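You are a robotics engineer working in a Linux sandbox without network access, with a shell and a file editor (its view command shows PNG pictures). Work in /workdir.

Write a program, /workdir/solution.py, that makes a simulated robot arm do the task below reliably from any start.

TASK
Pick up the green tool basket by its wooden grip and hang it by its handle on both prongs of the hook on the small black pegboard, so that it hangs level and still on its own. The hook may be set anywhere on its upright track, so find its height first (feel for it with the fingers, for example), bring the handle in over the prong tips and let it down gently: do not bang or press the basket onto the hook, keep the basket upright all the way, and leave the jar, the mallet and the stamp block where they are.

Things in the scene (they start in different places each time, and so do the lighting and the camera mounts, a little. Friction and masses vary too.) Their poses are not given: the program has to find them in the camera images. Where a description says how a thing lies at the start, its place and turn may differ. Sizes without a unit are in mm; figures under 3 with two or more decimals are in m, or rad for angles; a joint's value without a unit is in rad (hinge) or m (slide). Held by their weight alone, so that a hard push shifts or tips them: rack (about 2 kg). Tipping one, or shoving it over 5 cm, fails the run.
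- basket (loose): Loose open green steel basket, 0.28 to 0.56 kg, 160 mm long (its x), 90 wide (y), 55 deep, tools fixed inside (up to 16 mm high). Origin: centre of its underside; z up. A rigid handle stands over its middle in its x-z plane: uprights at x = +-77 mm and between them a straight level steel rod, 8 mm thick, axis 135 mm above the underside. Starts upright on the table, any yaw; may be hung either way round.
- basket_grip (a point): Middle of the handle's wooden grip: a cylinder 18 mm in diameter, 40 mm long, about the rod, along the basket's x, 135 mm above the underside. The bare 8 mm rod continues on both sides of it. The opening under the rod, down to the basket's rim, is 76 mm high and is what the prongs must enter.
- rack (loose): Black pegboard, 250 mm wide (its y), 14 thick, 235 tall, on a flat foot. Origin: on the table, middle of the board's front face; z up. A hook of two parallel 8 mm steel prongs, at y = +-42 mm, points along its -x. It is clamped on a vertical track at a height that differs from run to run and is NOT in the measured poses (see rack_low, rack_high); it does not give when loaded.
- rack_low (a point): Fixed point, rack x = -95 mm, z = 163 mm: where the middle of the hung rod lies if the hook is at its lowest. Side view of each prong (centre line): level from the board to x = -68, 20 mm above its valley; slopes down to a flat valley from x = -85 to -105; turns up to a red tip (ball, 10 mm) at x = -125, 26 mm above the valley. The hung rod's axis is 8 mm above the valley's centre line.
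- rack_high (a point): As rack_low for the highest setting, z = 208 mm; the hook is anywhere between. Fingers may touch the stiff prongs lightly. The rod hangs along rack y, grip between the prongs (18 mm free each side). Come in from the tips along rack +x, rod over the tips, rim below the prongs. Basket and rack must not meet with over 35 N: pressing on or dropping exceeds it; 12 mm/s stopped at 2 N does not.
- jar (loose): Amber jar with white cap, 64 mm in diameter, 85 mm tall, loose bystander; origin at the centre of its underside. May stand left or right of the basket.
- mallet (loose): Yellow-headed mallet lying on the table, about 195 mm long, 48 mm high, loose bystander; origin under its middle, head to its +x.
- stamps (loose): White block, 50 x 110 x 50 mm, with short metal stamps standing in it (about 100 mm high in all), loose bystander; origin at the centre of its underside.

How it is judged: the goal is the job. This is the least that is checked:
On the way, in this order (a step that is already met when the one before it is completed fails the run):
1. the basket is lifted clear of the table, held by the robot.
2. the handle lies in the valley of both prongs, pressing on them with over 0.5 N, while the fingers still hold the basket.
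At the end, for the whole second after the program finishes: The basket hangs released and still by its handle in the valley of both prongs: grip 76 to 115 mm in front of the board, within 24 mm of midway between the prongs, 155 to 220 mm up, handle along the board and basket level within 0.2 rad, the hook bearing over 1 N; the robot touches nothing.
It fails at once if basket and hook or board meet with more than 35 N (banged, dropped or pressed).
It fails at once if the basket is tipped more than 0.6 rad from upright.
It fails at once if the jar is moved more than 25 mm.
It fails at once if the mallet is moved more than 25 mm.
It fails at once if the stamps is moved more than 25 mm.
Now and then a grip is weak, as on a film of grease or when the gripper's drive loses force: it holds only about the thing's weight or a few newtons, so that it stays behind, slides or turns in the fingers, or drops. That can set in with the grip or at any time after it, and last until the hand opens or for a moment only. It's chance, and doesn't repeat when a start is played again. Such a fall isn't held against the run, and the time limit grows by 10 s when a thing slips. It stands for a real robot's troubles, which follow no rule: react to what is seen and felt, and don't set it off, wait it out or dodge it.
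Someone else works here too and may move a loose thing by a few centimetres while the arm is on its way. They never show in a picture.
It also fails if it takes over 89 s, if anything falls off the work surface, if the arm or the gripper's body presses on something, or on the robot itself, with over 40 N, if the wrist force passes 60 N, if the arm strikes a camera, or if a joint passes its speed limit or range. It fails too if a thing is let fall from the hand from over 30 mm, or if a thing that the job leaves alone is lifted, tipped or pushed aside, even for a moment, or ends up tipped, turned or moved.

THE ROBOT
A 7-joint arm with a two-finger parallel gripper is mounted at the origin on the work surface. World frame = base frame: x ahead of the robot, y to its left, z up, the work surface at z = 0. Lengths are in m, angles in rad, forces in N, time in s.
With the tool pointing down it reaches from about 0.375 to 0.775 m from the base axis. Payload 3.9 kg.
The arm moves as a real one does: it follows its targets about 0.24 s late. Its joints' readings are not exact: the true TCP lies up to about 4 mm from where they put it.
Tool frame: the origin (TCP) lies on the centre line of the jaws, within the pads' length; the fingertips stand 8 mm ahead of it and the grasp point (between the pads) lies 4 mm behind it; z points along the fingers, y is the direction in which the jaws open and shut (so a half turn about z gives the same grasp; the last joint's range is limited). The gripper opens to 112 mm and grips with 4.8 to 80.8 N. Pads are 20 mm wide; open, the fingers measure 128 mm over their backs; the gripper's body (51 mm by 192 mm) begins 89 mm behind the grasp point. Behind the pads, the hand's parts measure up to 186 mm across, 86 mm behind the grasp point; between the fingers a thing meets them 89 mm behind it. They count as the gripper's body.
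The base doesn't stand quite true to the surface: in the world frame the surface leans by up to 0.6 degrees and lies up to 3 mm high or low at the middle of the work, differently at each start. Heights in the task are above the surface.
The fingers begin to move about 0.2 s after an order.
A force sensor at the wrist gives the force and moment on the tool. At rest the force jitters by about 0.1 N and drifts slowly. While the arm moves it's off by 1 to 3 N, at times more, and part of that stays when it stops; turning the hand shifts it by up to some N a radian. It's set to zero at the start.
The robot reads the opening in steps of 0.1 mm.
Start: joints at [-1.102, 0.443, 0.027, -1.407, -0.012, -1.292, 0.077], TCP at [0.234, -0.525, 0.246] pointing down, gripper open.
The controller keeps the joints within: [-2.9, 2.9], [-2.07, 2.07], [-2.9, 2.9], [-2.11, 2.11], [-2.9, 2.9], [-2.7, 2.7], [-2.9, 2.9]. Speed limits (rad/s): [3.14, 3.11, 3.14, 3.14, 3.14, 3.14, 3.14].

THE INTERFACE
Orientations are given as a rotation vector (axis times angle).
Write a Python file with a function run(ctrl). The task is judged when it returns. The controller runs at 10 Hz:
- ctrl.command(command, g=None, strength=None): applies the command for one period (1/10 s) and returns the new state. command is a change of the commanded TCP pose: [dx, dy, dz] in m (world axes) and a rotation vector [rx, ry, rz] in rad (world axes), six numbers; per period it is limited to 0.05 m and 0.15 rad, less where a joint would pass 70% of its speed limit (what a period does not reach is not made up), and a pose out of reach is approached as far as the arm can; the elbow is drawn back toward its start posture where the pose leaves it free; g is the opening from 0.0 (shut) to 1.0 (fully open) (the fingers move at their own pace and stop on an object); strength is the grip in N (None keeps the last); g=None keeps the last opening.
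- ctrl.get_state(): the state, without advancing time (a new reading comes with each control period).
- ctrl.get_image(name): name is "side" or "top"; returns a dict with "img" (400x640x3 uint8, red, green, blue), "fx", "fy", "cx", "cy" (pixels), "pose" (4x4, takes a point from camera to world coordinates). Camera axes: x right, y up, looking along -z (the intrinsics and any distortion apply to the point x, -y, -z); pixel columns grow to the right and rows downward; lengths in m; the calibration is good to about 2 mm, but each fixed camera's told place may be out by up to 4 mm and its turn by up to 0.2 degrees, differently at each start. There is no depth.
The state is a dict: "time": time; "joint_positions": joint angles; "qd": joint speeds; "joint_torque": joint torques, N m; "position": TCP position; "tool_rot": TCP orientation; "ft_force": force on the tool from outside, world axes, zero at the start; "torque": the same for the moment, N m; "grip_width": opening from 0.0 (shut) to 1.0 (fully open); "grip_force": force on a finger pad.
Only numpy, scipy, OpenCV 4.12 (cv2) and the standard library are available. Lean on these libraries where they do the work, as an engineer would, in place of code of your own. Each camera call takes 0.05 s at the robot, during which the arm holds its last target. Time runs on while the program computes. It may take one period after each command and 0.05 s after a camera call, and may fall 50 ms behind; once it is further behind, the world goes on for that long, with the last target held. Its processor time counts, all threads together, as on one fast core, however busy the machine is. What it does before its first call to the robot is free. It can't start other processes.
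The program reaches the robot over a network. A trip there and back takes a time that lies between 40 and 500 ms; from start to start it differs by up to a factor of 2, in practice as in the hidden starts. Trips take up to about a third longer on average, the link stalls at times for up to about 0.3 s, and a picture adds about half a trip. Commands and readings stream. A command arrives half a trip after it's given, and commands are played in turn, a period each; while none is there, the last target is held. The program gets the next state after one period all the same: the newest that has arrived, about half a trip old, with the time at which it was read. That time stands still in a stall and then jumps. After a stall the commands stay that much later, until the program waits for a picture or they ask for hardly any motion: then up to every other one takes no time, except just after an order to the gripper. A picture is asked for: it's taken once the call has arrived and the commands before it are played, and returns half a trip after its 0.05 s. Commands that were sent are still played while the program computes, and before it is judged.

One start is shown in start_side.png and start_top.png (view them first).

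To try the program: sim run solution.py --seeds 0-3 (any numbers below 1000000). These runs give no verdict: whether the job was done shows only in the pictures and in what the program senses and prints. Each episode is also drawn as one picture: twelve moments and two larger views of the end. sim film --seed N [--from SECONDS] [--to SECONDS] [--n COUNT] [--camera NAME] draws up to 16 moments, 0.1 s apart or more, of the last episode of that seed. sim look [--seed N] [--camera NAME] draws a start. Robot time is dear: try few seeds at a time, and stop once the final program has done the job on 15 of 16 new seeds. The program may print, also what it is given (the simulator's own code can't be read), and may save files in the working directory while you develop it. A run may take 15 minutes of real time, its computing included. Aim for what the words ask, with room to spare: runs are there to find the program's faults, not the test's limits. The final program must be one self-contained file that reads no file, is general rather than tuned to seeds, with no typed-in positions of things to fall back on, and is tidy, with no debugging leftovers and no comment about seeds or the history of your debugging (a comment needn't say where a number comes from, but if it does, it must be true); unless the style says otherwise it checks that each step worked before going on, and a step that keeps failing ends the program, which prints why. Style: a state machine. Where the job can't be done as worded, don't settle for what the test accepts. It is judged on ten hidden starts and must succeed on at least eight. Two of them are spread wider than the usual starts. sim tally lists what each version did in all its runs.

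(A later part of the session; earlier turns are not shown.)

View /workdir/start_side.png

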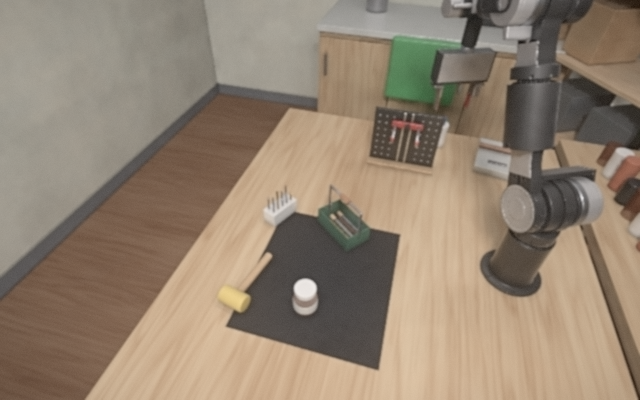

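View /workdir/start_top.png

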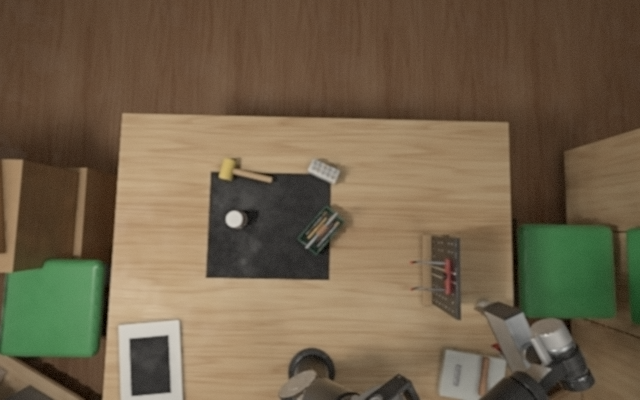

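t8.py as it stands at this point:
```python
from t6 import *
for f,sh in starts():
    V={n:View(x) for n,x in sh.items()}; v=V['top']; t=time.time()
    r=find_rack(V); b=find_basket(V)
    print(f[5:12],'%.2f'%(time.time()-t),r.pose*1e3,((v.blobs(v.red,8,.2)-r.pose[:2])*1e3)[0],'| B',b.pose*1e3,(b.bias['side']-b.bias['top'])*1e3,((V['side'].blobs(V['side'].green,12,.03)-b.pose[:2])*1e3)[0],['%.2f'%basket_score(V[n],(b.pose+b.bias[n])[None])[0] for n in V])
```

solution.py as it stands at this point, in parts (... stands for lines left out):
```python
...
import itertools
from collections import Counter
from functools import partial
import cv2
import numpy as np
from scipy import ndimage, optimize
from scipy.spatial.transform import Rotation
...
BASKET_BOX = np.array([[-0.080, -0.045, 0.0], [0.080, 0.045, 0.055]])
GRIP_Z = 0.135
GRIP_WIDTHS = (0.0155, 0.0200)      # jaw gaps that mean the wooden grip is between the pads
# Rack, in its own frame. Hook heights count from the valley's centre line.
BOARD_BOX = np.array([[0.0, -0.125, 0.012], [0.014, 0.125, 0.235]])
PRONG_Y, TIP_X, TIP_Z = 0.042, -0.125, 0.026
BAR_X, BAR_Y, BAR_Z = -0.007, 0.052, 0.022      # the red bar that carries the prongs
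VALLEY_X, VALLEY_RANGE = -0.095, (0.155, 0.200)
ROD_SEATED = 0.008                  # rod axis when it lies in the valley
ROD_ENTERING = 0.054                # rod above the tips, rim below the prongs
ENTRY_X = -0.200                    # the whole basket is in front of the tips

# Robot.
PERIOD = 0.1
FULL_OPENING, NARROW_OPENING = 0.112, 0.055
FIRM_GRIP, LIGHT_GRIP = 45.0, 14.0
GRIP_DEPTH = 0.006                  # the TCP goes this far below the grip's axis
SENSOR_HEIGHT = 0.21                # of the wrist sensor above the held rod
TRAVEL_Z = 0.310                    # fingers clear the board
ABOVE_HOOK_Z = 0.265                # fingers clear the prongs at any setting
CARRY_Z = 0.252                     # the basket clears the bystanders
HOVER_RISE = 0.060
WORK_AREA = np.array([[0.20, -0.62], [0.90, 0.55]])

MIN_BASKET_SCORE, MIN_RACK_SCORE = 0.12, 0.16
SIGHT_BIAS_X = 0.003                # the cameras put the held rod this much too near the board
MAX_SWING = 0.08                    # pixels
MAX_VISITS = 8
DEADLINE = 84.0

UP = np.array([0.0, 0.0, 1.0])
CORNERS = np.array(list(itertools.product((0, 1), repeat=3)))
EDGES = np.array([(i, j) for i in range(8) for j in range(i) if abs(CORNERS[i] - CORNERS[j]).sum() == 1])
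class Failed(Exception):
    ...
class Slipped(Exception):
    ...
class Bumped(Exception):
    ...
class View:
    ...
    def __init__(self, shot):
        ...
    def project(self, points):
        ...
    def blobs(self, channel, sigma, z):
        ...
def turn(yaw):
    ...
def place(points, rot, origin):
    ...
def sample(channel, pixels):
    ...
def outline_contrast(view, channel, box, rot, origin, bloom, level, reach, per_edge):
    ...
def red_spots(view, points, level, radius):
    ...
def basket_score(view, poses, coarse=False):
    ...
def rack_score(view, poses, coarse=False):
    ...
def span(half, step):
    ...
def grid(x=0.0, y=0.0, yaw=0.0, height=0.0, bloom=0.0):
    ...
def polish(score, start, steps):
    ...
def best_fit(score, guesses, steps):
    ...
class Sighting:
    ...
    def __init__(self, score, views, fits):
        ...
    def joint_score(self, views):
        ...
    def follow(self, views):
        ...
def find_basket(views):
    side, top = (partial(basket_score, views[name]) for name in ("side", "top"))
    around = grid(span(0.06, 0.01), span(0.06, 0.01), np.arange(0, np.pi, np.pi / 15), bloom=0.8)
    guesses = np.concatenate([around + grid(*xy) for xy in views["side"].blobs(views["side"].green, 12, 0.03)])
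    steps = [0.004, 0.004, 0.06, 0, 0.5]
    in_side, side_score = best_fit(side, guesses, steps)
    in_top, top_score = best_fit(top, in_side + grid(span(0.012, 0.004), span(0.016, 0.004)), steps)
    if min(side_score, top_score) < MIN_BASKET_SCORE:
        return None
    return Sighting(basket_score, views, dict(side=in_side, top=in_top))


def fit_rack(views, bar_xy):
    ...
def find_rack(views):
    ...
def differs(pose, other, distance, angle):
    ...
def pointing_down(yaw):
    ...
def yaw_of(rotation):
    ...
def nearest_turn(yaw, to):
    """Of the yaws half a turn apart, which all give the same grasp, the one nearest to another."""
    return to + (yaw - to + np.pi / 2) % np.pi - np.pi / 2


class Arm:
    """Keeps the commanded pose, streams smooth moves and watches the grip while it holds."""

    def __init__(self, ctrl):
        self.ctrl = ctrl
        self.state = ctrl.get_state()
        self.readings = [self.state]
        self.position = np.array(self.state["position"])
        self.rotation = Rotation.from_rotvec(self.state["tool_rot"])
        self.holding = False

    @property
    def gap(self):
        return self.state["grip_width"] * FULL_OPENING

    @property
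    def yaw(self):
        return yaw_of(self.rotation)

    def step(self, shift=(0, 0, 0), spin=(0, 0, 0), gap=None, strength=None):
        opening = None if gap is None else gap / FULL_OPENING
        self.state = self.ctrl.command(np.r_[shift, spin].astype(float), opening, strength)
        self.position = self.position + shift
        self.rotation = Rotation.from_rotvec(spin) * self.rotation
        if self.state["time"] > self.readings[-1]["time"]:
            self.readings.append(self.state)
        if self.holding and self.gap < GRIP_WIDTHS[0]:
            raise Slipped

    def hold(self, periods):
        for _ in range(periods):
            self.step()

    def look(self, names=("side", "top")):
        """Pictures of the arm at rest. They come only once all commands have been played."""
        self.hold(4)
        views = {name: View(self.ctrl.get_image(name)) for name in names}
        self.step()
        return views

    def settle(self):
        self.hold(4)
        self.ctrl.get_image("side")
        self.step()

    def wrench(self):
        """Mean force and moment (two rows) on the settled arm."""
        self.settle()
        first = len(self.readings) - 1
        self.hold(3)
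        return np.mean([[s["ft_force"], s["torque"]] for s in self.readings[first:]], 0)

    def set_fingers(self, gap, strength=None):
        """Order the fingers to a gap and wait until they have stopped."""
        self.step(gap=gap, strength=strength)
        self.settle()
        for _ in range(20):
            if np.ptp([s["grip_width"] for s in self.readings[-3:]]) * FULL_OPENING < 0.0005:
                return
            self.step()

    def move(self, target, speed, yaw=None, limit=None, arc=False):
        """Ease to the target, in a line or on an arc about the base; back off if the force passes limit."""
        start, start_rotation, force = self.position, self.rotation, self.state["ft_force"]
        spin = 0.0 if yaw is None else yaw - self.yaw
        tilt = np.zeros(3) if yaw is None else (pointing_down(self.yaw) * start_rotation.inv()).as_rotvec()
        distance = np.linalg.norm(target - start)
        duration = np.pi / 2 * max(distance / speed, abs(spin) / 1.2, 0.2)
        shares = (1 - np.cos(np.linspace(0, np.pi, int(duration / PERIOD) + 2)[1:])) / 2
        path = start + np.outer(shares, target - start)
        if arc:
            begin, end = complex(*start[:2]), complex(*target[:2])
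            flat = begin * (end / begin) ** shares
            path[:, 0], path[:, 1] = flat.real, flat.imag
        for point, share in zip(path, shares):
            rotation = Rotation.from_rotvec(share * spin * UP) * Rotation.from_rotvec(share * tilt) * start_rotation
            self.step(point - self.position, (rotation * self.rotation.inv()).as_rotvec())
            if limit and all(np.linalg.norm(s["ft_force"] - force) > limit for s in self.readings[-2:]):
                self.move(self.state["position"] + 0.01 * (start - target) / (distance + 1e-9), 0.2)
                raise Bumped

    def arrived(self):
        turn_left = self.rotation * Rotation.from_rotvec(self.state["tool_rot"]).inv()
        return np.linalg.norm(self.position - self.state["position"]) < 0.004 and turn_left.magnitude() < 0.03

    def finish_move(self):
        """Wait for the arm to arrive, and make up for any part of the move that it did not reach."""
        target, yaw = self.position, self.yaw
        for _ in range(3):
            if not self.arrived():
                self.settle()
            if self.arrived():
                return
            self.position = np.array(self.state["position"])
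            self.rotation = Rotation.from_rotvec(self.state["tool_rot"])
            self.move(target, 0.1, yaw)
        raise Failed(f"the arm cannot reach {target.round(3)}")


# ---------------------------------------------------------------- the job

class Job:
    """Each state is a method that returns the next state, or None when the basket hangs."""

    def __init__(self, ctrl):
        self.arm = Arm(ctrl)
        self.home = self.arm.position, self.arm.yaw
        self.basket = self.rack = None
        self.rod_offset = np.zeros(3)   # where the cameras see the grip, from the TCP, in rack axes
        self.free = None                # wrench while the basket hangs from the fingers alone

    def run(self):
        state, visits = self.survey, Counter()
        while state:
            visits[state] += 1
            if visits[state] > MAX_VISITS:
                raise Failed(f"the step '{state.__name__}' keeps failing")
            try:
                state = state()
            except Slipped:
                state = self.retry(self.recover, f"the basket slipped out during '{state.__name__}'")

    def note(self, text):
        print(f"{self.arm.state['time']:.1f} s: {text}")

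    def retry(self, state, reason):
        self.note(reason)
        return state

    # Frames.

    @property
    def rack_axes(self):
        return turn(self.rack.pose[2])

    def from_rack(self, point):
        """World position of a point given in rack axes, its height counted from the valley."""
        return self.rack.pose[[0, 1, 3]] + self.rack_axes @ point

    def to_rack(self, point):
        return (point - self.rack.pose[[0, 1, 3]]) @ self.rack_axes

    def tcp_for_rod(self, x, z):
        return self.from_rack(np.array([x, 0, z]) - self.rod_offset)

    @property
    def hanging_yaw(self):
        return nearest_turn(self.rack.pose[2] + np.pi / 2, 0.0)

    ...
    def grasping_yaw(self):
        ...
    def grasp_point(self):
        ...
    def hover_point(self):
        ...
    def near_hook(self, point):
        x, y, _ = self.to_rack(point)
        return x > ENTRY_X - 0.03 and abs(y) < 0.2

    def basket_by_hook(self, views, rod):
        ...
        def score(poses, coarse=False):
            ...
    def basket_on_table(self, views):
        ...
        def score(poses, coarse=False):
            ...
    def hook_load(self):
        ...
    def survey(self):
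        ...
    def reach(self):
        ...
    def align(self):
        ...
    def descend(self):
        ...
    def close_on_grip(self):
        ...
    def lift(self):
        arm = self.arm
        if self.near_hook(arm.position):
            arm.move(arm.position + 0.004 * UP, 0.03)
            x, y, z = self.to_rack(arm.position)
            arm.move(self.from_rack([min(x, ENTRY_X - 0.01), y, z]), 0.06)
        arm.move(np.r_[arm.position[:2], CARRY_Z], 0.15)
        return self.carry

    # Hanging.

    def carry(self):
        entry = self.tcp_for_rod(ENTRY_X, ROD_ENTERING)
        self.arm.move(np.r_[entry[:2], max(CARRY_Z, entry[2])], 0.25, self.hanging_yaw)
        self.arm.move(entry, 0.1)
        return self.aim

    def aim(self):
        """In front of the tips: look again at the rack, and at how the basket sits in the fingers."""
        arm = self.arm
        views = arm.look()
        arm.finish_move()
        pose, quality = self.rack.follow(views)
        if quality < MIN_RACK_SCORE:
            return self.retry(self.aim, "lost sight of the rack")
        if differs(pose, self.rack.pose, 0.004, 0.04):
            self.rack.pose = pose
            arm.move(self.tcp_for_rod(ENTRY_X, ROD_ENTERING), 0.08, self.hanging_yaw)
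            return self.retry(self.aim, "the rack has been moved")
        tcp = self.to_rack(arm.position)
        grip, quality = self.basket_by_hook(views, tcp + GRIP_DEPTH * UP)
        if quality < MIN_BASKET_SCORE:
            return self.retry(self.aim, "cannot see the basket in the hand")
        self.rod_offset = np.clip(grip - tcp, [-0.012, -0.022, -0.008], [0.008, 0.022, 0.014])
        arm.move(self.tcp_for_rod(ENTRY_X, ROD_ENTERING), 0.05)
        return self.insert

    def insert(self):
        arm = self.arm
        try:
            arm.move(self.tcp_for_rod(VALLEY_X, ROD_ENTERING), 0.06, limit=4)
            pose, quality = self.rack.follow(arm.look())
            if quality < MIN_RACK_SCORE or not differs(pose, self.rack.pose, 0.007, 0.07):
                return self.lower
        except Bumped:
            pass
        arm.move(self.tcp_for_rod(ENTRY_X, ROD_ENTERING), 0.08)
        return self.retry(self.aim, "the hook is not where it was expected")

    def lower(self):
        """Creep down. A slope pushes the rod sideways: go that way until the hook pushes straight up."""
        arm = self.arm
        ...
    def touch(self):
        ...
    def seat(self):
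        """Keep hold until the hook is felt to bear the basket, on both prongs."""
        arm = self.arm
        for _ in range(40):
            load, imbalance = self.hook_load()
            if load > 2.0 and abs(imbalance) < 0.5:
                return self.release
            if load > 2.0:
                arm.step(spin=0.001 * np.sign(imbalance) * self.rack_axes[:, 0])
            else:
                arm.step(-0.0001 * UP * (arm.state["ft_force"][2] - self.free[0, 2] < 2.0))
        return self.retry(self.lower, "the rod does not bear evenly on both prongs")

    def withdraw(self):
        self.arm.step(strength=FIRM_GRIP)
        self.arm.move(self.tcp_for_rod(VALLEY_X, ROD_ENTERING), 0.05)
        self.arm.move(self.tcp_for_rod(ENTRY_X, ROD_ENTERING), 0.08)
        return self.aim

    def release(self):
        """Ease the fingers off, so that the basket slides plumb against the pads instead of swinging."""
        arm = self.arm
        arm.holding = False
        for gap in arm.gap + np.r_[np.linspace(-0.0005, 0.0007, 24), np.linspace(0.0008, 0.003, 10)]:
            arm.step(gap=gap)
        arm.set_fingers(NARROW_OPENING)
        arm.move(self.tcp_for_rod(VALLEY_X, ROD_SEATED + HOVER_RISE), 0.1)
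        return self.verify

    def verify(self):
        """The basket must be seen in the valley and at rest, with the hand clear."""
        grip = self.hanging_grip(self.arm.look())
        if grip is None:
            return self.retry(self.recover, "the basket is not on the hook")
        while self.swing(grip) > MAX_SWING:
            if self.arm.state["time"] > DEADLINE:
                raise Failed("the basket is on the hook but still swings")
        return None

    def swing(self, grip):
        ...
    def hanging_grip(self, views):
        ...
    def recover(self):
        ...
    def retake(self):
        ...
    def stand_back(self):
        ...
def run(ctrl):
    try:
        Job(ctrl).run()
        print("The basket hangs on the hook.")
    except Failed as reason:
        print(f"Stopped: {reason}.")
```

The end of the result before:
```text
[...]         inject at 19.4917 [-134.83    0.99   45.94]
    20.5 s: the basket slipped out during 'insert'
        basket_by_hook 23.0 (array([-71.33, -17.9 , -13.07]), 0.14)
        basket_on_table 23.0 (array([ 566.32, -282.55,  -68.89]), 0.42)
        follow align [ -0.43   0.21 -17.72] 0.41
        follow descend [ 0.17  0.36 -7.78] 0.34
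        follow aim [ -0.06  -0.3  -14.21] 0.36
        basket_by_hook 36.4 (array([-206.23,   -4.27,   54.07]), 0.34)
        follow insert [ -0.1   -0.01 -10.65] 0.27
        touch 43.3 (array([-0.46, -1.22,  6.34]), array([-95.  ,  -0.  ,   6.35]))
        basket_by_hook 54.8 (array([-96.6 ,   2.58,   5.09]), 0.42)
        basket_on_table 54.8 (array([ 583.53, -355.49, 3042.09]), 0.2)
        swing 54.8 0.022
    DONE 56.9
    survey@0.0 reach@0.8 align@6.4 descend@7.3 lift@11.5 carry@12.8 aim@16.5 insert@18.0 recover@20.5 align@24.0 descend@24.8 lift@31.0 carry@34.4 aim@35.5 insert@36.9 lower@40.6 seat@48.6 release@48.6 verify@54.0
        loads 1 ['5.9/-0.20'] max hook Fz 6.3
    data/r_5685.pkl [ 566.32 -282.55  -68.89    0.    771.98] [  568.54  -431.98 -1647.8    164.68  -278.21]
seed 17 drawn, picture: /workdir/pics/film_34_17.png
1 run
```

```bash
cd /workdir; python3 - <<'E'
s=open('solution.py').read()
def rep(a,b,c=1):
    global s
    assert s.count(a)>=1,a
    s=s.replace(a,b)
def between(a,b,new):
    global s
    i=s.index(a); j=s.index(b,i); s=s[:i]+new+s[j:]
rep("ENTRY_X = -0.200                    # the whole basket is in front of the tips","WAIT_X = -0.235                     # rod position that is safe even if the rack has been moved\nCLEAR_X = -0.200                    # the whole basket is in front of the tips\nDUCKED_X = -0.158                   # from here on the rim must be below the prongs")
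rep("CARRY_Z = 0.252                     # the basket clears the bystanders","CARRY_Z = 0.255                     # height of the rod at which the basket clears the bystanders")
rep("MIN_BASKET_SCORE, MIN_RACK_SCORE = 0.12, 0.16","MIN_BASKET_SCORE, MIN_RACK_SCORE = 0.10, 0.16")
rep("return x > ENTRY_X - 0.03 and abs(y) < 0.2","return x > WAIT_X and abs(y) < 0.2")
rep("min(x, ENTRY_X - 0.01)","min(x, CLEAR_X - 0.005)")
rep("arm.move(np.r_[arm.position[:2], CARRY_Z], 0.15)\n        return self.carry","arm.move(np.r_[arm.position[:2], CARRY_Z - GRIP_DEPTH], 0.15)\n        return self.carry")
rep('''    @property
    def hanging_yaw''','''    @property
    def way_in(self):
        """TCP waypoints from the waiting place to above the valley, staying high as long as possible."""
        high = max(ROD_ENTERING, CARRY_Z - self.rack.pose[3])
        rods = (WAIT_X, high), (CLEAR_X, high), (DUCKED_X, ROD_ENTERING), (VALLEY_X, ROD_ENTERING)
        return [self.tcp_for_rod(x, z) for x, z in rods]

    @property
    def hanging_yaw''')
between("    def carry","    def lower",'''    def carry(self):
        self.arm.move(self.way_in[0], 0.25, self.hanging_yaw)
        return self.aim

    def aim(self):
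        """In front of the tips: look again at the rack, and at how the basket sits in the fingers."""
        arm = self.arm
        arm.finish_move()
        views = arm.look()
        pose, quality = self.rack.follow(views)
        if quality < MIN_RACK_SCORE:
            return self.retry(self.aim, "lost sight of the rack")
        if differs(pose, self.rack.pose, 0.004, 0.04):
            self.rack.pose = pose
            return self.retry(self.carry, "the rack has been moved")
        tcp = self.to_rack(arm.position)
        grip, quality = self.basket_by_hook(views, tcp + GRIP_DEPTH * UP)
        if quality < MIN_BASKET_SCORE:
            return self.retry(self.aim, "cannot see the basket in the hand")
        self.rod_offset = np.clip(grip - tcp, [-0.012, -0.022, -0.008], [0.008, 0.022, 0.012])
        return self.insert

    def insert(self):
        arm = self.arm
        try:
            for point in self.way_in[1:]:
                arm.move(point, 0.06, limit=4.5)
        except Bumped:
            return self.retry(self.withdraw, "the basket met something on its way in")
        pose, quality = self.rack.follow(arm.look())
        arm.finish_move()
        if quality > MIN_RACK_SCORE and differs(pose, self.rack.pose, 0.007, 0.07):
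            return self.retry(self.withdraw, "the rack has been moved")
        return self.lower

''')
between("    def withdraw","    def release",'''    def withdraw(self):
        """Go back the way the basket came in, from wherever it is on that way."""
        arm = self.arm
        arm.step(strength=FIRM_GRIP)
        if arm.position[2] < self.way_in[-1][2]:
            arm.move(np.r_[arm.position[:2], self.way_in[-1][2]], 0.05)
        for point in reversed(self.way_in):
            if self.to_rack(point)[0] < self.to_rack(arm.position)[0]:
                arm.move(point, 0.08)
        return self.aim

''')
between("    around = grid(span(0.06","    steps = [0.004, 0.004, 0.06",'''    around = grid(span(0.07, 0.01), span(0.07, 0.01), np.arange(0, np.pi, np.pi / 15), bloom=0.8)
    guesses = np.concatenate([around + grid(*xy) for view in views.values() for xy in view.blobs(view.green, 12, 0.03)])
''')
rep("""            if load > 2.0 and abs(imbalance) < 0.5:
                return self.release
            if load > 2.0:
                arm.step(spin=0.001 * np.sign(imbalance) * self.rack_axes[:, 0])
            else:
                arm.step(-0.0001 * UP * (arm.state["ft_force"][2] - self.free[0, 2] < 2.0))
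""","""            if load > SEATED_LOAD and abs(imbalance) < 0.5:
                self.note(f"the prongs bear {load:.1f} N, shared {50 + 50 * imbalance:.0f}:{50 - 50 * imbalance:.0f}")
                return self.release
            if load > SEATED_LOAD:
                arm.step(spin=0.001 * np.sign(imbalance) * self.rack_axes[:, 0])
            elif arm.state["ft_force"][2] - self.free[0, 2] < SEATED_LOAD:
                arm.step(-0.0001 * UP)
            else:
                arm.step()
""")
rep("SIGHT_BIAS_X =","SEATED_LOAD = 2.0                   # N on the hook before the fingers may let go\nSIGHT_BIAS_X =")
rep("""                raise Failed("the basket is on the hook but still swings")
""","""                raise Failed("the basket is on the hook but still swings")
        self.note(f"the basket hangs still, {-grip[0] * 1000:.0f} mm from the board, {grip[1] * 1000:+.0f} mm "
                  f"from the middle, {self.from_rack(grip)[2] * 1000:.0f} mm up")
""")
rep("""        Job(ctrl).run()
        print("The basket hangs on the hook.")
""","""        Job(ctrl).run()
""")
rep("""    def look(self, names=("side", "top")):""","    def look(self):"); rep("for name in names}",'for name in ("side", "top")}')
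rep("""        """+'"""Wait for the arm to arrive, and make up for any part of the move that it did not reach."""'+"""
        target, yaw = self.position, self.yaw
        for _ in range(3):
            if not self.arrived():
                self.settle()
""","""        """+'"""Wait for the arm to arrive, and make up for any part of the move that it did not reach."""'+"""
        target, yaw = self.position, self.yaw
        for _ in range(3):
            if not self.arrived():
                self.settle()
            if not self.arrived():
                self.hold(4)
""")
open('solution.py','w').write(s)
E
python3 t8.py | cut -c1-150 | awk '{print}' | head -30; sed -n '/^class Arm/,$p' solution.py
```

```text
g0_870. 1.10 [  633.  -324. -1300.   165.  -261.] [-5.  7.] | B [ 473.  272. 1222.    0.  957.] [   2.  -12.   28.    0. -150.] [-34. -35.] ['0.62', '
g10_350 0.88 [  483.  -456. -1784.   179.  -268.] [ 4. -1.] | B [ 422.   99. 1699.    0. 1047.] [  -1.   -0.    6.    0. -425.] [291. 241.] ['0.55', '
g11_356 0.82 [  393.  -363. -1857.   167.  -428.] [-2.  8.] | B [ 497.   88. 2138.    0. 1100.] [   7.   -2.  -34.    0. -604.] [196. 211.] ['0.26', '
g1_869. 0.90 [  571.  -321. -1863.   192.  -187.] [5. 3.] | B [ 681.  181. 1578.    0.  582.] [  -5.   -3.   26.    0. -227.] [-12.  63.] ['0.62', '0.
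g26_119 0.94 [  624.  -320. -1847.   182.     5.] [-4.  6.] | B [ 495.   18. 1492.    0. 1089.] [  -2.    1.   -6.    0. -831.] [259. 283.] ['0.42', '
g2_1467 0.89 [  408.  -434. -1820.   181.  -264.] [-1.  1.] | B [ 532.  356. 2476.    0.  751.] [  0.   0. -11.   0.  21.] [194. -48.] ['0.59', '0.34'
g3_1469 0.96 [  527.  -402. -1523.   156.  -372.] [-3. 11.] | B [ 501.  117. 1808.    0. 1314.] [  -0.    1.  -10.    0. -421.] [-18.  69.] ['0.66', '
g4_1471 0.88 [  435.  -289. -1701.   159.  -232.] [3. 5.] | B [ 438.  142. 2862.    0. 1144.] [   1.   -3.    0.    0. -608.] [30.  3.] ['0.80', '0.50
g5_1472 0.95 [  558.  -424. -1828.   183.  -402.] [-5.  3.] | B [ 501.  191. 1582.    0. 1183.] [   2.   -1.    7.    0. -332.] [11. 66.] ['0.48', '0.
g6_2464 0.85 [  505.  -273. -1642.   201.  -310.] [4. 1.] | B [459. 293.  56.   0. 797.] [   5.   -4.   -3.    0. -143.] [55. 17.] ['0.62', '0.41']
g7_2519 0.99 [  536.  -338. -1732.   169.  -247.] [-4.  6.] | B [ 505.  389. 2812.    0.  671.] [   2.   -4.    2.    0. -195.] [ 271. -132.] ['0.35',
g8_2525 0.93 [  464.  -392. -1405.   188.  -204.] [-1.  1.] | B [ 561.  324. 2816.    0.  716.] [  -5.    7.   19.    0. -935.] [43. -3.] ['0.66', '0.
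g9_2522 0.95 [  492.  -307. -1394.   197.  -283.] [1. 1.] | B [ 478.   21. 1361.    0. 1095.] [  -3.   -9.   14.    0. -637.] [251. 236.] ['0.32', '0.
r_3932. 0.87 [  393.  -363. -1856.   167.  -437.] [-2.  8.] | B [ 497.   88. 2129.    0. 1039.] [   7.   -1.  -27.    0. -516.] [195. 211.] ['0.26', '
r_4347. 0.97 [  435.  -289. -1700.   159.  -231.] [3. 5.] | B [ 437.  141. 2861.    0. 1181.] [   1.   -3.   -3.    0. -607.] [30.  3.] ['0.80', '0.50
r_4389. 1.05 [  439.  -257. -1352.   188.  -339.] [-4.  4.] | B [ 440.  410. 1001.    0.  445.] [  5.  -4.  -2.   0. 147.] [-51. -39.] ['0.28', '0.44'
r_4640. 1.03 [  464.  -392. -1405.   188.  -188.] [-1.  0.] | B [ 561.  324. 2794.    0.  740.] [  -6.    5.   39.    0. -931.] [43. -3.] ['0.66', '0.
r_4825. 0.88 [  483.  -456. -1783.   179.  -289.] [ 4. -1.] | B [ 422.   99. 1698.    0. 1019.] [  -1.   -0.    6.    0. -342.] [292. 238.] ['0.55', '
r_4915. 0.96 [  492.  -307. -1394.   197.  -291.] [4. 1.] | B [ 478.   22. 1361.    0. 1094.] [  -2.   -6.   24.    0. -573.] [251. 236.] ['0.32', '0.
r_4921. 0.88 [  492.  -326. -1714.   159.  -214.] [4. 8.] | B [589. 178. 351.   0. 920.] [  -5.   -5.   -6.    0. -559.] [-4.  7.] ['0.74', '0.44']
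r_5054. 0.89 [  505.  -273. -1642.   201.  -290.] [4. 1.] | B [459. 293.  57.   0. 805.] [   5.   -4.   -2.    0. -229.] [55. 18.] ['0.63', '0.41']
r_5359. 1.04 [  536.  -338. -1734.   171.  -215.] [-3.  6.] | B [ 505.  389. 2814.    0.  662.] [   2.   -3.    6.    0. -143.] [ 269. -133.] ['0.35',
r_5472. 0.93 [  548.  -466. -1669.   187.  -211.] [4. 2.] | B [ 615.  257. 1331.    0. 1055.] [   6.   -5.   -8.    0. -541.] [-24. -40.] ['0.39', '0.
r_5659. 1.15 [  566.  -291. -1759.   174.  -365.] [-5.  8.] | B [644. 250. 641.   0. 954.] [   1.   -2.   -1.    0. -525.] [-0. 20.] ['0.53', '0.53']
r_5685. 0.88 [  569.  -432. -1648.   165.  -278.] [-2.  8.] | B [435. 217. 491.   0. 785.] [   6.  -11.   11.    0. -404.] [-1. 27.] ['0.65', '0.27']
r_6242. 0.88 [  624.  -320. -1848.   181.    -6.] [-4.  6.] | B [ 495.   17. 1487.    0. 1138.] [  -1.    4.    6.    0. -957.] [259. 284.] ['0.42', '
class Arm:
    """Keeps the commanded pose, streams smooth moves and watches the grip while it holds."""

    def __init__(self, ctrl):
        self.ctrl = ctrl
        self.state = ctrl.get_state()
        self.readings = [self.state]
        self.position = np.array(self.state["position"])
        self.rotation = Rotation.from_rotvec(self.state["tool_rot"])
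        self.holding = False

    @property
    def gap(self):
        return self.state["grip_width"] * FULL_OPENING

    @property
    def yaw(self):
        return yaw_of(self.rotation)

    def step(self, shift=(0, 0, 0), spin=(0, 0, 0), gap=None, strength=None):
        opening = None if gap is None else gap / FULL_OPENING
        self.state = self.ctrl.command(np.r_[shift, spin].astype(float), opening, strength)
        self.position = self.position + shift
        self.rotation = Rotation.from_rotvec(spin) * self.rotation
        if self.state["time"] > self.readings[-1]["time"]:
            self.readings.append(self.state)
        if self.holding and self.gap < GRIP_WIDTHS[0]:
            raise Slipped

    def hold(self, periods):
        for _ in range(periods):
            self.step()

    def look(self):
        """Pictures of the arm at rest. They come only once all commands have been played."""
        self.hold(4)
        views = {name: View(self.ctrl.get_image(name)) for name in ("side", "top")}
        self.step()
        return views

    def settle(self):
        self.hold(4)
        self.ctrl.get_image("side")
        self.step()

    def wrench(self):
        """Mean force and moment (two rows) on the settled arm."""
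        self.settle()
        first = len(self.readings) - 1
        self.hold(3)
        return np.mean([[s["ft_force"], s["torque"]] for s in self.readings[first:]], 0)

    def set_fingers(self, gap, strength=None):
        """Order the fingers to a gap and wait until they have stopped."""
        self.step(gap=gap, strength=strength)
        self.settle()
        for _ in range(20):
            if np.ptp([s["grip_width"] for s in self.readings[-3:]]) * FULL_OPENING < 0.0005:
                return
            self.step()

    def move(self, target, speed, yaw=None, limit=None, arc=False):
        """Ease to the target, in a line or on an arc about the base; back off if the force passes limit."""
        start, start_rotation, force = self.position, self.rotation, self.state["ft_force"]
        spin = 0.0 if yaw is None else yaw - self.yaw
        tilt = np.zeros(3) if yaw is None else (pointing_down(self.yaw) * start_rotation.inv()).as_rotvec()
        distance = np.linalg.norm(target - start)
        duration = np.pi / 2 * max(distance / speed, abs(spin) / 1.2, 0.2)
        shares = (1 - np.cos(np.linspace(0, np.pi, int(duration / PERIOD) + 2)[1:])) / 2
        path = start + np.outer(shares, target - start)
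        if arc:
            begin, end = complex(*start[:2]), complex(*target[:2])
            flat = begin * (end / begin) ** shares
            path[:, 0], path[:, 1] = flat.real, flat.imag
        for point, share in zip(path, shares):
            rotation = Rotation.from_rotvec(share * spin * UP) * Rotation.from_rotvec(share * tilt) * start_rotation
            self.step(point - self.position, (rotation * self.rotation.inv()).as_rotvec())
            if limit and all(np.linalg.norm(s["ft_force"] - force) > limit for s in self.readings[-2:]):
                self.move(self.state["position"] + 0.01 * (start - target) / (distance + 1e-9), 0.2)
                raise Bumped

    def arrived(self):
        turn_left = self.rotation * Rotation.from_rotvec(self.state["tool_rot"]).inv()
        return np.linalg.norm(self.position - self.state["position"]) < 0.004 and turn_left.magnitude() < 0.03

    def finish_move(self):
        """Wait for the arm to arrive, and make up for any part of the move that it did not reach."""
        target, yaw = self.position, self.yaw
        for _ in range(3):
            if not self.arrived():
                self.settle()
            if not self.arrived():
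                self.hold(4)
            if self.arrived():
                return
            self.position = np.array(self.state["position"])
            self.rotation = Rotation.from_rotvec(self.state["tool_rot"])
            self.move(target, 0.1, yaw)
        raise Failed(f"the arm cannot reach {target.round(3)}")


# ---------------------------------------------------------------- the job

class Job:
    """Each state is a method that returns the next state, or None when the basket hangs."""

    def __init__(self, ctrl):
        self.arm = Arm(ctrl)
        self.home = self.arm.position, self.arm.yaw
        self.basket = self.rack = None
        self.rod_offset = np.zeros(3)   # where the cameras see the grip, from the TCP, in rack axes
        self.free = None                # wrench while the basket hangs from the fingers alone

    def run(self):
        state, visits = self.survey, Counter()
        while state:
            visits[state] += 1
            if visits[state] > MAX_VISITS:
                raise Failed(f"the step '{state.__name__}' keeps failing")
            try:
                state = state()
            except Slipped:
                state = self.retry(self.recover, f"the basket slipped out during '{state.__name__}'")

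    def note(self, text):
        print(f"{self.arm.state['time']:.1f} s: {text}")

    def retry(self, state, reason):
        self.note(reason)
        return state

    # Frames.

    @property
    def rack_axes(self):
        return turn(self.rack.pose[2])

    def from_rack(self, point):
        """World position of a point given in rack axes, its height counted from the valley."""
        return self.rack.pose[[0, 1, 3]] + self.rack_axes @ point

    def to_rack(self, point):
        return (point - self.rack.pose[[0, 1, 3]]) @ self.rack_axes

    def tcp_for_rod(self, x, z):
        return self.from_rack(np.array([x, 0, z]) - self.rod_offset)

    @property
    def way_in(self):
        """TCP waypoints from the waiting place to above the valley, staying high as long as possible."""
        high = max(ROD_ENTERING, CARRY_Z - self.rack.pose[3])
        rods = (WAIT_X, high), (CLEAR_X, high), (DUCKED_X, ROD_ENTERING), (VALLEY_X, ROD_ENTERING)
        return [self.tcp_for_rod(x, z) for x, z in rods]

    @property
    def hanging_yaw(self):
        return nearest_turn(self.rack.pose[2] + np.pi / 2, 0.0)

    @property
    def grasping_yaw(self):
        """The way round that keeps the last joint well inside its range, here and at the hook."""
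        x, y, yaw = self.basket.pose[:3]
        return nearest_turn(yaw, (self.hanging_yaw + np.arctan2(y, x)) / 2)

    @property
    def grasp_point(self):
        return np.r_[self.basket.pose[:2], GRIP_Z - GRIP_DEPTH]

    @property
    def hover_point(self):
        point = self.grasp_point
        return np.r_[point[:2], ABOVE_HOOK_Z if self.near_hook(point) else point[2] + HOVER_RISE]

    def near_hook(self, point):
        x, y, _ = self.to_rack(point)
        return x > WAIT_X and abs(y) < 0.2

    def basket_by_hook(self, views, rod):
        """Fit the basket, along the board, with its grip near rod; return its grip (rack frame) and score."""
        def score(poses, coarse=False):
            return np.mean([basket_score(view, poses + self.rack.bias[name] * [1, 1, 0, 0, 0], coarse)
                            for name, view in views.items()], 0)
        x, y, z = self.from_rack(rod)
        guesses = grid(x + span(0.018, 0.006), y + span(0.018, 0.006), self.rack.pose[2] + np.pi / 2,
                       z - GRIP_Z + span(0.012, 0.006), 0.8)
        pose, quality = best_fit(score, guesses, [0.003, 0.003, 0, 0.003, 0])
        return self.to_rack(pose[[0, 1, 3]]) + [-SIGHT_BIAS_X, 0, GRIP_Z], quality

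    def basket_on_table(self, views):
        """Fit the basket standing on the table somewhere below the hand; return its pose and score."""
        x, y, _ = self.arm.position
        guesses = grid(x + span(0.12, 0.01), y + span(0.12, 0.01), np.arange(0, np.pi, np.pi / 15), 0, self.basket.pose[4])
        seen = self.basket.joint_score(views)

        def score(poses, coarse=False):
            ahead, aside, _ = self.to_rack(poses[:, [0, 1, 3]]).T
            in_rack = (ahead > -0.07) & (abs(aside) < 0.16)
            return seen(poses, coarse) - in_rack

        return best_fit(score, guesses, [0.003, 0.003, 0.04, 0, 0])

    def hook_load(self):
        """The hook's upward force on the basket, and how it is shared: 0 evenly, +-1 all on one prong."""
        recent = np.array([[s["ft_force"], s["torque"]] for s in self.arm.readings[-4:]])
        forces, moments = ((recent - self.free) @ self.rack_axes).transpose(1, 0, 2)
        roll_moment = np.mean(moments[:, 0] - SENSOR_HEIGHT * forces[:, 1])
        return forces[:, 2].min(), roll_moment / (PRONG_Y * max(forces[:, 2].mean(), 1.0))

    # Picking up.

    def survey(self):
        views = self.arm.look()
        self.basket, self.rack = find_basket(views), find_rack(views)
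        if not (self.basket and self.rack):
            return self.retry(self.survey, f"cannot make out the {'rack' if self.basket else 'basket'}")
        return self.reach

    def reach(self):
        arm = self.arm
        arm.step(gap=NARROW_OPENING if self.near_hook(self.grasp_point) else FULL_OPENING)
        arm.move(np.r_[arm.position[:2], TRAVEL_Z], 0.2)
        arm.move(np.r_[self.basket.pose[:2], TRAVEL_Z], 0.4, self.grasping_yaw, arc=True)
        arm.move(self.hover_point, 0.2)
        return self.align

    def align(self):
        """Hover over the grip until a fresh look shows the basket where the hand expects it."""
        pose, quality = self.basket.follow(self.arm.look())
        if quality < MIN_BASKET_SCORE:
            return self.retry(self.stand_back, "lost sight of the basket")
        if differs(pose, self.basket.pose, 0.003, 0.05):
            self.basket.pose = pose
            self.arm.move(self.hover_point, 0.1, nearest_turn(pose[2], self.arm.yaw))
        self.arm.finish_move()
        return self.descend

    def descend(self):
        arm = self.arm
        try:
            arm.move(self.grasp_point, 0.06 if self.near_hook(arm.position) else 0.08, limit=8)
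        except Bumped:
            arm.move(self.hover_point, 0.1)
            return self.retry(self.align, "the hand met something on its way down")
        pose, quality = self.basket.follow(arm.look())
        if quality < MIN_BASKET_SCORE or differs(pose, self.basket.pose, 0.005, 0.08):
            arm.move(self.hover_point, 0.1)
            return self.retry(self.align, "the basket is no longer between the fingers")
        return self.lift if self.close_on_grip() else self.descend

    def close_on_grip(self):
        """Shut the fingers; unless they then hold the grip with the full force, open them again."""
        arm = self.arm
        opening = arm.gap
        arm.set_fingers(0.0, LIGHT_GRIP)
        arm.set_fingers(0.0, FIRM_GRIP)
        arm.holding = GRIP_WIDTHS[0] < arm.gap < GRIP_WIDTHS[1] and arm.state["grip_force"] > 0.9 * FIRM_GRIP
        if not arm.holding:
            self.note(f"no firm hold of the grip (gap {arm.gap * 1000:.1f} mm, {arm.state['grip_force']:.0f} N)")
            arm.set_fingers(opening)
        self.rod_offset = GRIP_DEPTH * UP
        return arm.holding

    def lift(self):
        arm = self.arm
        if self.near_hook(arm.position):
            arm.move(arm.position + 0.004 * UP, 0.03)
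            x, y, z = self.to_rack(arm.position)
            arm.move(self.from_rack([min(x, CLEAR_X - 0.005), y, z]), 0.06)
        arm.move(np.r_[arm.position[:2], CARRY_Z - GRIP_DEPTH], 0.15)
        return self.carry

    # Hanging.

    def carry(self):
        self.arm.move(self.way_in[0], 0.25, self.hanging_yaw)
        return self.aim

    def aim(self):
        """In front of the tips: look again at the rack, and at how the basket sits in the fingers."""
        arm = self.arm
        arm.finish_move()
        views = arm.look()
        pose, quality = self.rack.follow(views)
        if quality < MIN_RACK_SCORE:
            return self.retry(self.aim, "lost sight of the rack")
        if differs(pose, self.rack.pose, 0.004, 0.04):
            self.rack.pose = pose
            return self.retry(self.carry, "the rack has been moved")
        tcp = self.to_rack(arm.position)
        grip, quality = self.basket_by_hook(views, tcp + GRIP_DEPTH * UP)
        if quality < MIN_BASKET_SCORE:
            return self.retry(self.aim, "cannot see the basket in the hand")
        self.rod_offset = np.clip(grip - tcp, [-0.012, -0.022, -0.008], [0.008, 0.022, 0.012])
        return self.insert

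    def insert(self):
        arm = self.arm
        try:
            for point in self.way_in[1:]:
                arm.move(point, 0.06, limit=4.5)
        except Bumped:
            return self.retry(self.withdraw, "the basket met something on its way in")
        pose, quality = self.rack.follow(arm.look())
        arm.finish_move()
        if quality > MIN_RACK_SCORE and differs(pose, self.rack.pose, 0.007, 0.07):
            return self.retry(self.withdraw, "the rack has been moved")
        return self.lower

    def lower(self):
        """Creep down. A slope pushes the rod sideways: go that way until the hook pushes straight up."""
        arm = self.arm
        arm.move(self.tcp_for_rod(VALLEY_X, ROD_SEATED + 0.015), 0.04)
        arm.hold(2)
        arm.step(strength=LIGHT_GRIP)
        self.free = arm.wrench()
        for _ in range(5):
            push = self.touch()
            if push is None:
                break
            if push[2] > 1.0 and abs(push[0]) < 0.4 * push[2]:
                return self.seat
            if abs(push[0]) > 0.5:
                arm.move(arm.position + 0.001 * UP + 0.006 * np.sign(push[0]) * self.rack_axes[:, 0], 0.02)
                arm.settle()
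        return self.retry(self.withdraw, "did not feel the valley")

    def touch(self):
        """Go down to first contact and stay there; return the peak force in rack axes, or None."""
        arm = self.arm
        seated = self.tcp_for_rod(VALLEY_X, ROD_SEATED)[2]
        sag = arm.state["position"][2] - arm.position[2]
        first = len(arm.readings) - 1
        while arm.position[2] > seated - 0.020:
            arm.step(-(0.006 if arm.position[2] > seated + 0.004 else 0.0025) * PERIOD * UP)
            before = [s["ft_force"] for s in arm.readings[max(first, len(arm.readings) - 16):][:10]]
            zero = np.median(before, 0)
            x, _, z = (arm.state["ft_force"] - zero) @ self.rack_axes
            if z > 0.4 and np.hypot(x, z) > 1.2:
                contact = len(arm.readings) - 1
                arm.step((arm.state["position"][2] - sag - arm.position[2]) * UP)
                arm.settle()
                self.free[0, 2] = zero[2]
                pushes = [(s["ft_force"] - zero) @ self.rack_axes for s in arm.readings[contact:]]
                return max(pushes, key=np.linalg.norm)
        return None

    def seat(self):
        """Keep hold until the hook is felt to bear the basket, on both prongs."""
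        arm = self.arm
        for _ in range(40):
            load, imbalance = self.hook_load()
            if load > SEATED_LOAD and abs(imbalance) < 0.5:
                self.note(f"the prongs bear {load:.1f} N, shared {50 + 50 * imbalance:.0f}:{50 - 50 * imbalance:.0f}")
                return self.release
            if load > SEATED_LOAD:
                arm.step(spin=0.001 * np.sign(imbalance) * self.rack_axes[:, 0])
            elif arm.state["ft_force"][2] - self.free[0, 2] < SEATED_LOAD:
                arm.step(-0.0001 * UP)
            else:
                arm.step()
        return self.retry(self.lower, "the rod does not bear evenly on both prongs")

    def withdraw(self):
        """Go back the way the basket came in, from wherever it is on that way."""
        arm = self.arm
        arm.step(strength=FIRM_GRIP)
        if arm.position[2] < self.way_in[-1][2]:
            arm.move(np.r_[arm.position[:2], self.way_in[-1][2]], 0.05)
        for point in reversed(self.way_in):
            if self.to_rack(point)[0] < self.to_rack(arm.position)[0]:
                arm.move(point, 0.08)
        return self.aim

    def release(self):
        """Ease the fingers off, so that the basket slides plumb against the pads instead of swinging."""
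        arm = self.arm
        arm.holding = False
        for gap in arm.gap + np.r_[np.linspace(-0.0005, 0.0007, 24), np.linspace(0.0008, 0.003, 10)]:
            arm.step(gap=gap)
        arm.set_fingers(NARROW_OPENING)
        arm.move(self.tcp_for_rod(VALLEY_X, ROD_SEATED + HOVER_RISE), 0.1)
        return self.verify

    def verify(self):
        """The basket must be seen in the valley and at rest, with the hand clear."""
        grip = self.hanging_grip(self.arm.look())
        if grip is None:
            return self.retry(self.recover, "the basket is not on the hook")
        while self.swing(grip) > MAX_SWING:
            if self.arm.state["time"] > DEADLINE:
                raise Failed("the basket is on the hook but still swings")
        self.note(f"the basket hangs still, {-grip[0] * 1000:.0f} mm from the board, {grip[1] * 1000:+.0f} mm "
                  f"from the middle, {self.from_rack(grip)[2] * 1000:.0f} mm up")
        return None

    def swing(self, grip):
        """Scatter, in pixels, of the basket's place in some unevenly timed side pictures."""
        greys = []
        for pause in (1, 2, 1, 3, 1, 1):
            shot = self.arm.ctrl.get_image("side")
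            greys.append(cv2.cvtColor(shot["img"], cv2.COLOR_RGB2GRAY))
            self.arm.hold(pause)
        middle = self.from_rack(grip) + (BASKET_BOX[:, 2].mean() - GRIP_Z) * UP
        pixel = np.float32([View(shot).project(middle)])
        track = [cv2.calcOpticalFlowPyrLK(greys[0], grey, pixel, None, winSize=(31, 17), maxLevel=0)[0] for grey in greys]
        return np.std(track, 0)[0, 1]

    def hanging_grip(self, views):
        """Where the grip lies in the rack frame if the basket is on the hook, else None."""
        valley = np.array([VALLEY_X, 0, ROD_SEATED])
        grip, quality = self.basket_by_hook(views, valley)
        in_valley = (abs(grip - valley) < [0.020, 0.024, 0.020]).all()
        if in_valley and quality > max(MIN_BASKET_SCORE, self.basket_on_table(views)[1]):
            return grip
        return None

    # After a slip.

    def recover(self):
        """Open the hand, rise and see whether the basket came to rest on the hook or on the table."""
        arm = self.arm
        arm.holding = False
        arm.set_fingers(NARROW_OPENING if self.near_hook(arm.position) else FULL_OPENING)
        arm.move(np.r_[arm.position[:2], max(arm.position[2], ABOVE_HOOK_Z)], 0.15)
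        views = arm.look()
        if self.hanging_grip(views) is not None:
            return self.retake
        pose, quality = self.basket_on_table(views)
        if quality < MIN_BASKET_SCORE:
            return self.retry(self.stand_back, "cannot see where the basket went")
        self.basket.pose = pose
        arm.move(np.r_[pose[:2], arm.position[2]], 0.15, self.grasping_yaw)
        arm.move(self.hover_point, 0.1)
        return self.align

    def retake(self):
        """The basket fell onto the hook: take its grip again, so as to seat it by hand."""
        arm = self.arm
        grip = self.hanging_grip(arm.look())
        if grip is None:
            return self.recover
        shift = np.array([self.rod_offset[0], -grip[1], GRIP_DEPTH])
        target = self.from_rack(np.array([VALLEY_X, 0, ROD_SEATED]) - shift)
        arm.move(np.r_[target[:2], arm.position[2]], 0.08, self.hanging_yaw)
        try:
            arm.move(target, 0.06, limit=6)
        except Bumped:
            return self.retry(self.recover, "the hand met something on its way down")
        if not self.close_on_grip():
            return self.recover
        self.rod_offset[0] = shift[0]
        return self.lower

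    def stand_back(self):
        """Clear both cameras' view for a new survey."""
        position, yaw = self.home
        self.arm.move(np.r_[self.arm.position[:2], TRAVEL_Z], 0.2)
        self.arm.move(np.r_[position[:2], TRAVEL_Z], 0.4, yaw, arc=True)
        return self.survey


def run(ctrl):
    try:
        Job(ctrl).run()
    except Failed as reason:
        print(f"Stopped: {reason}.")
```

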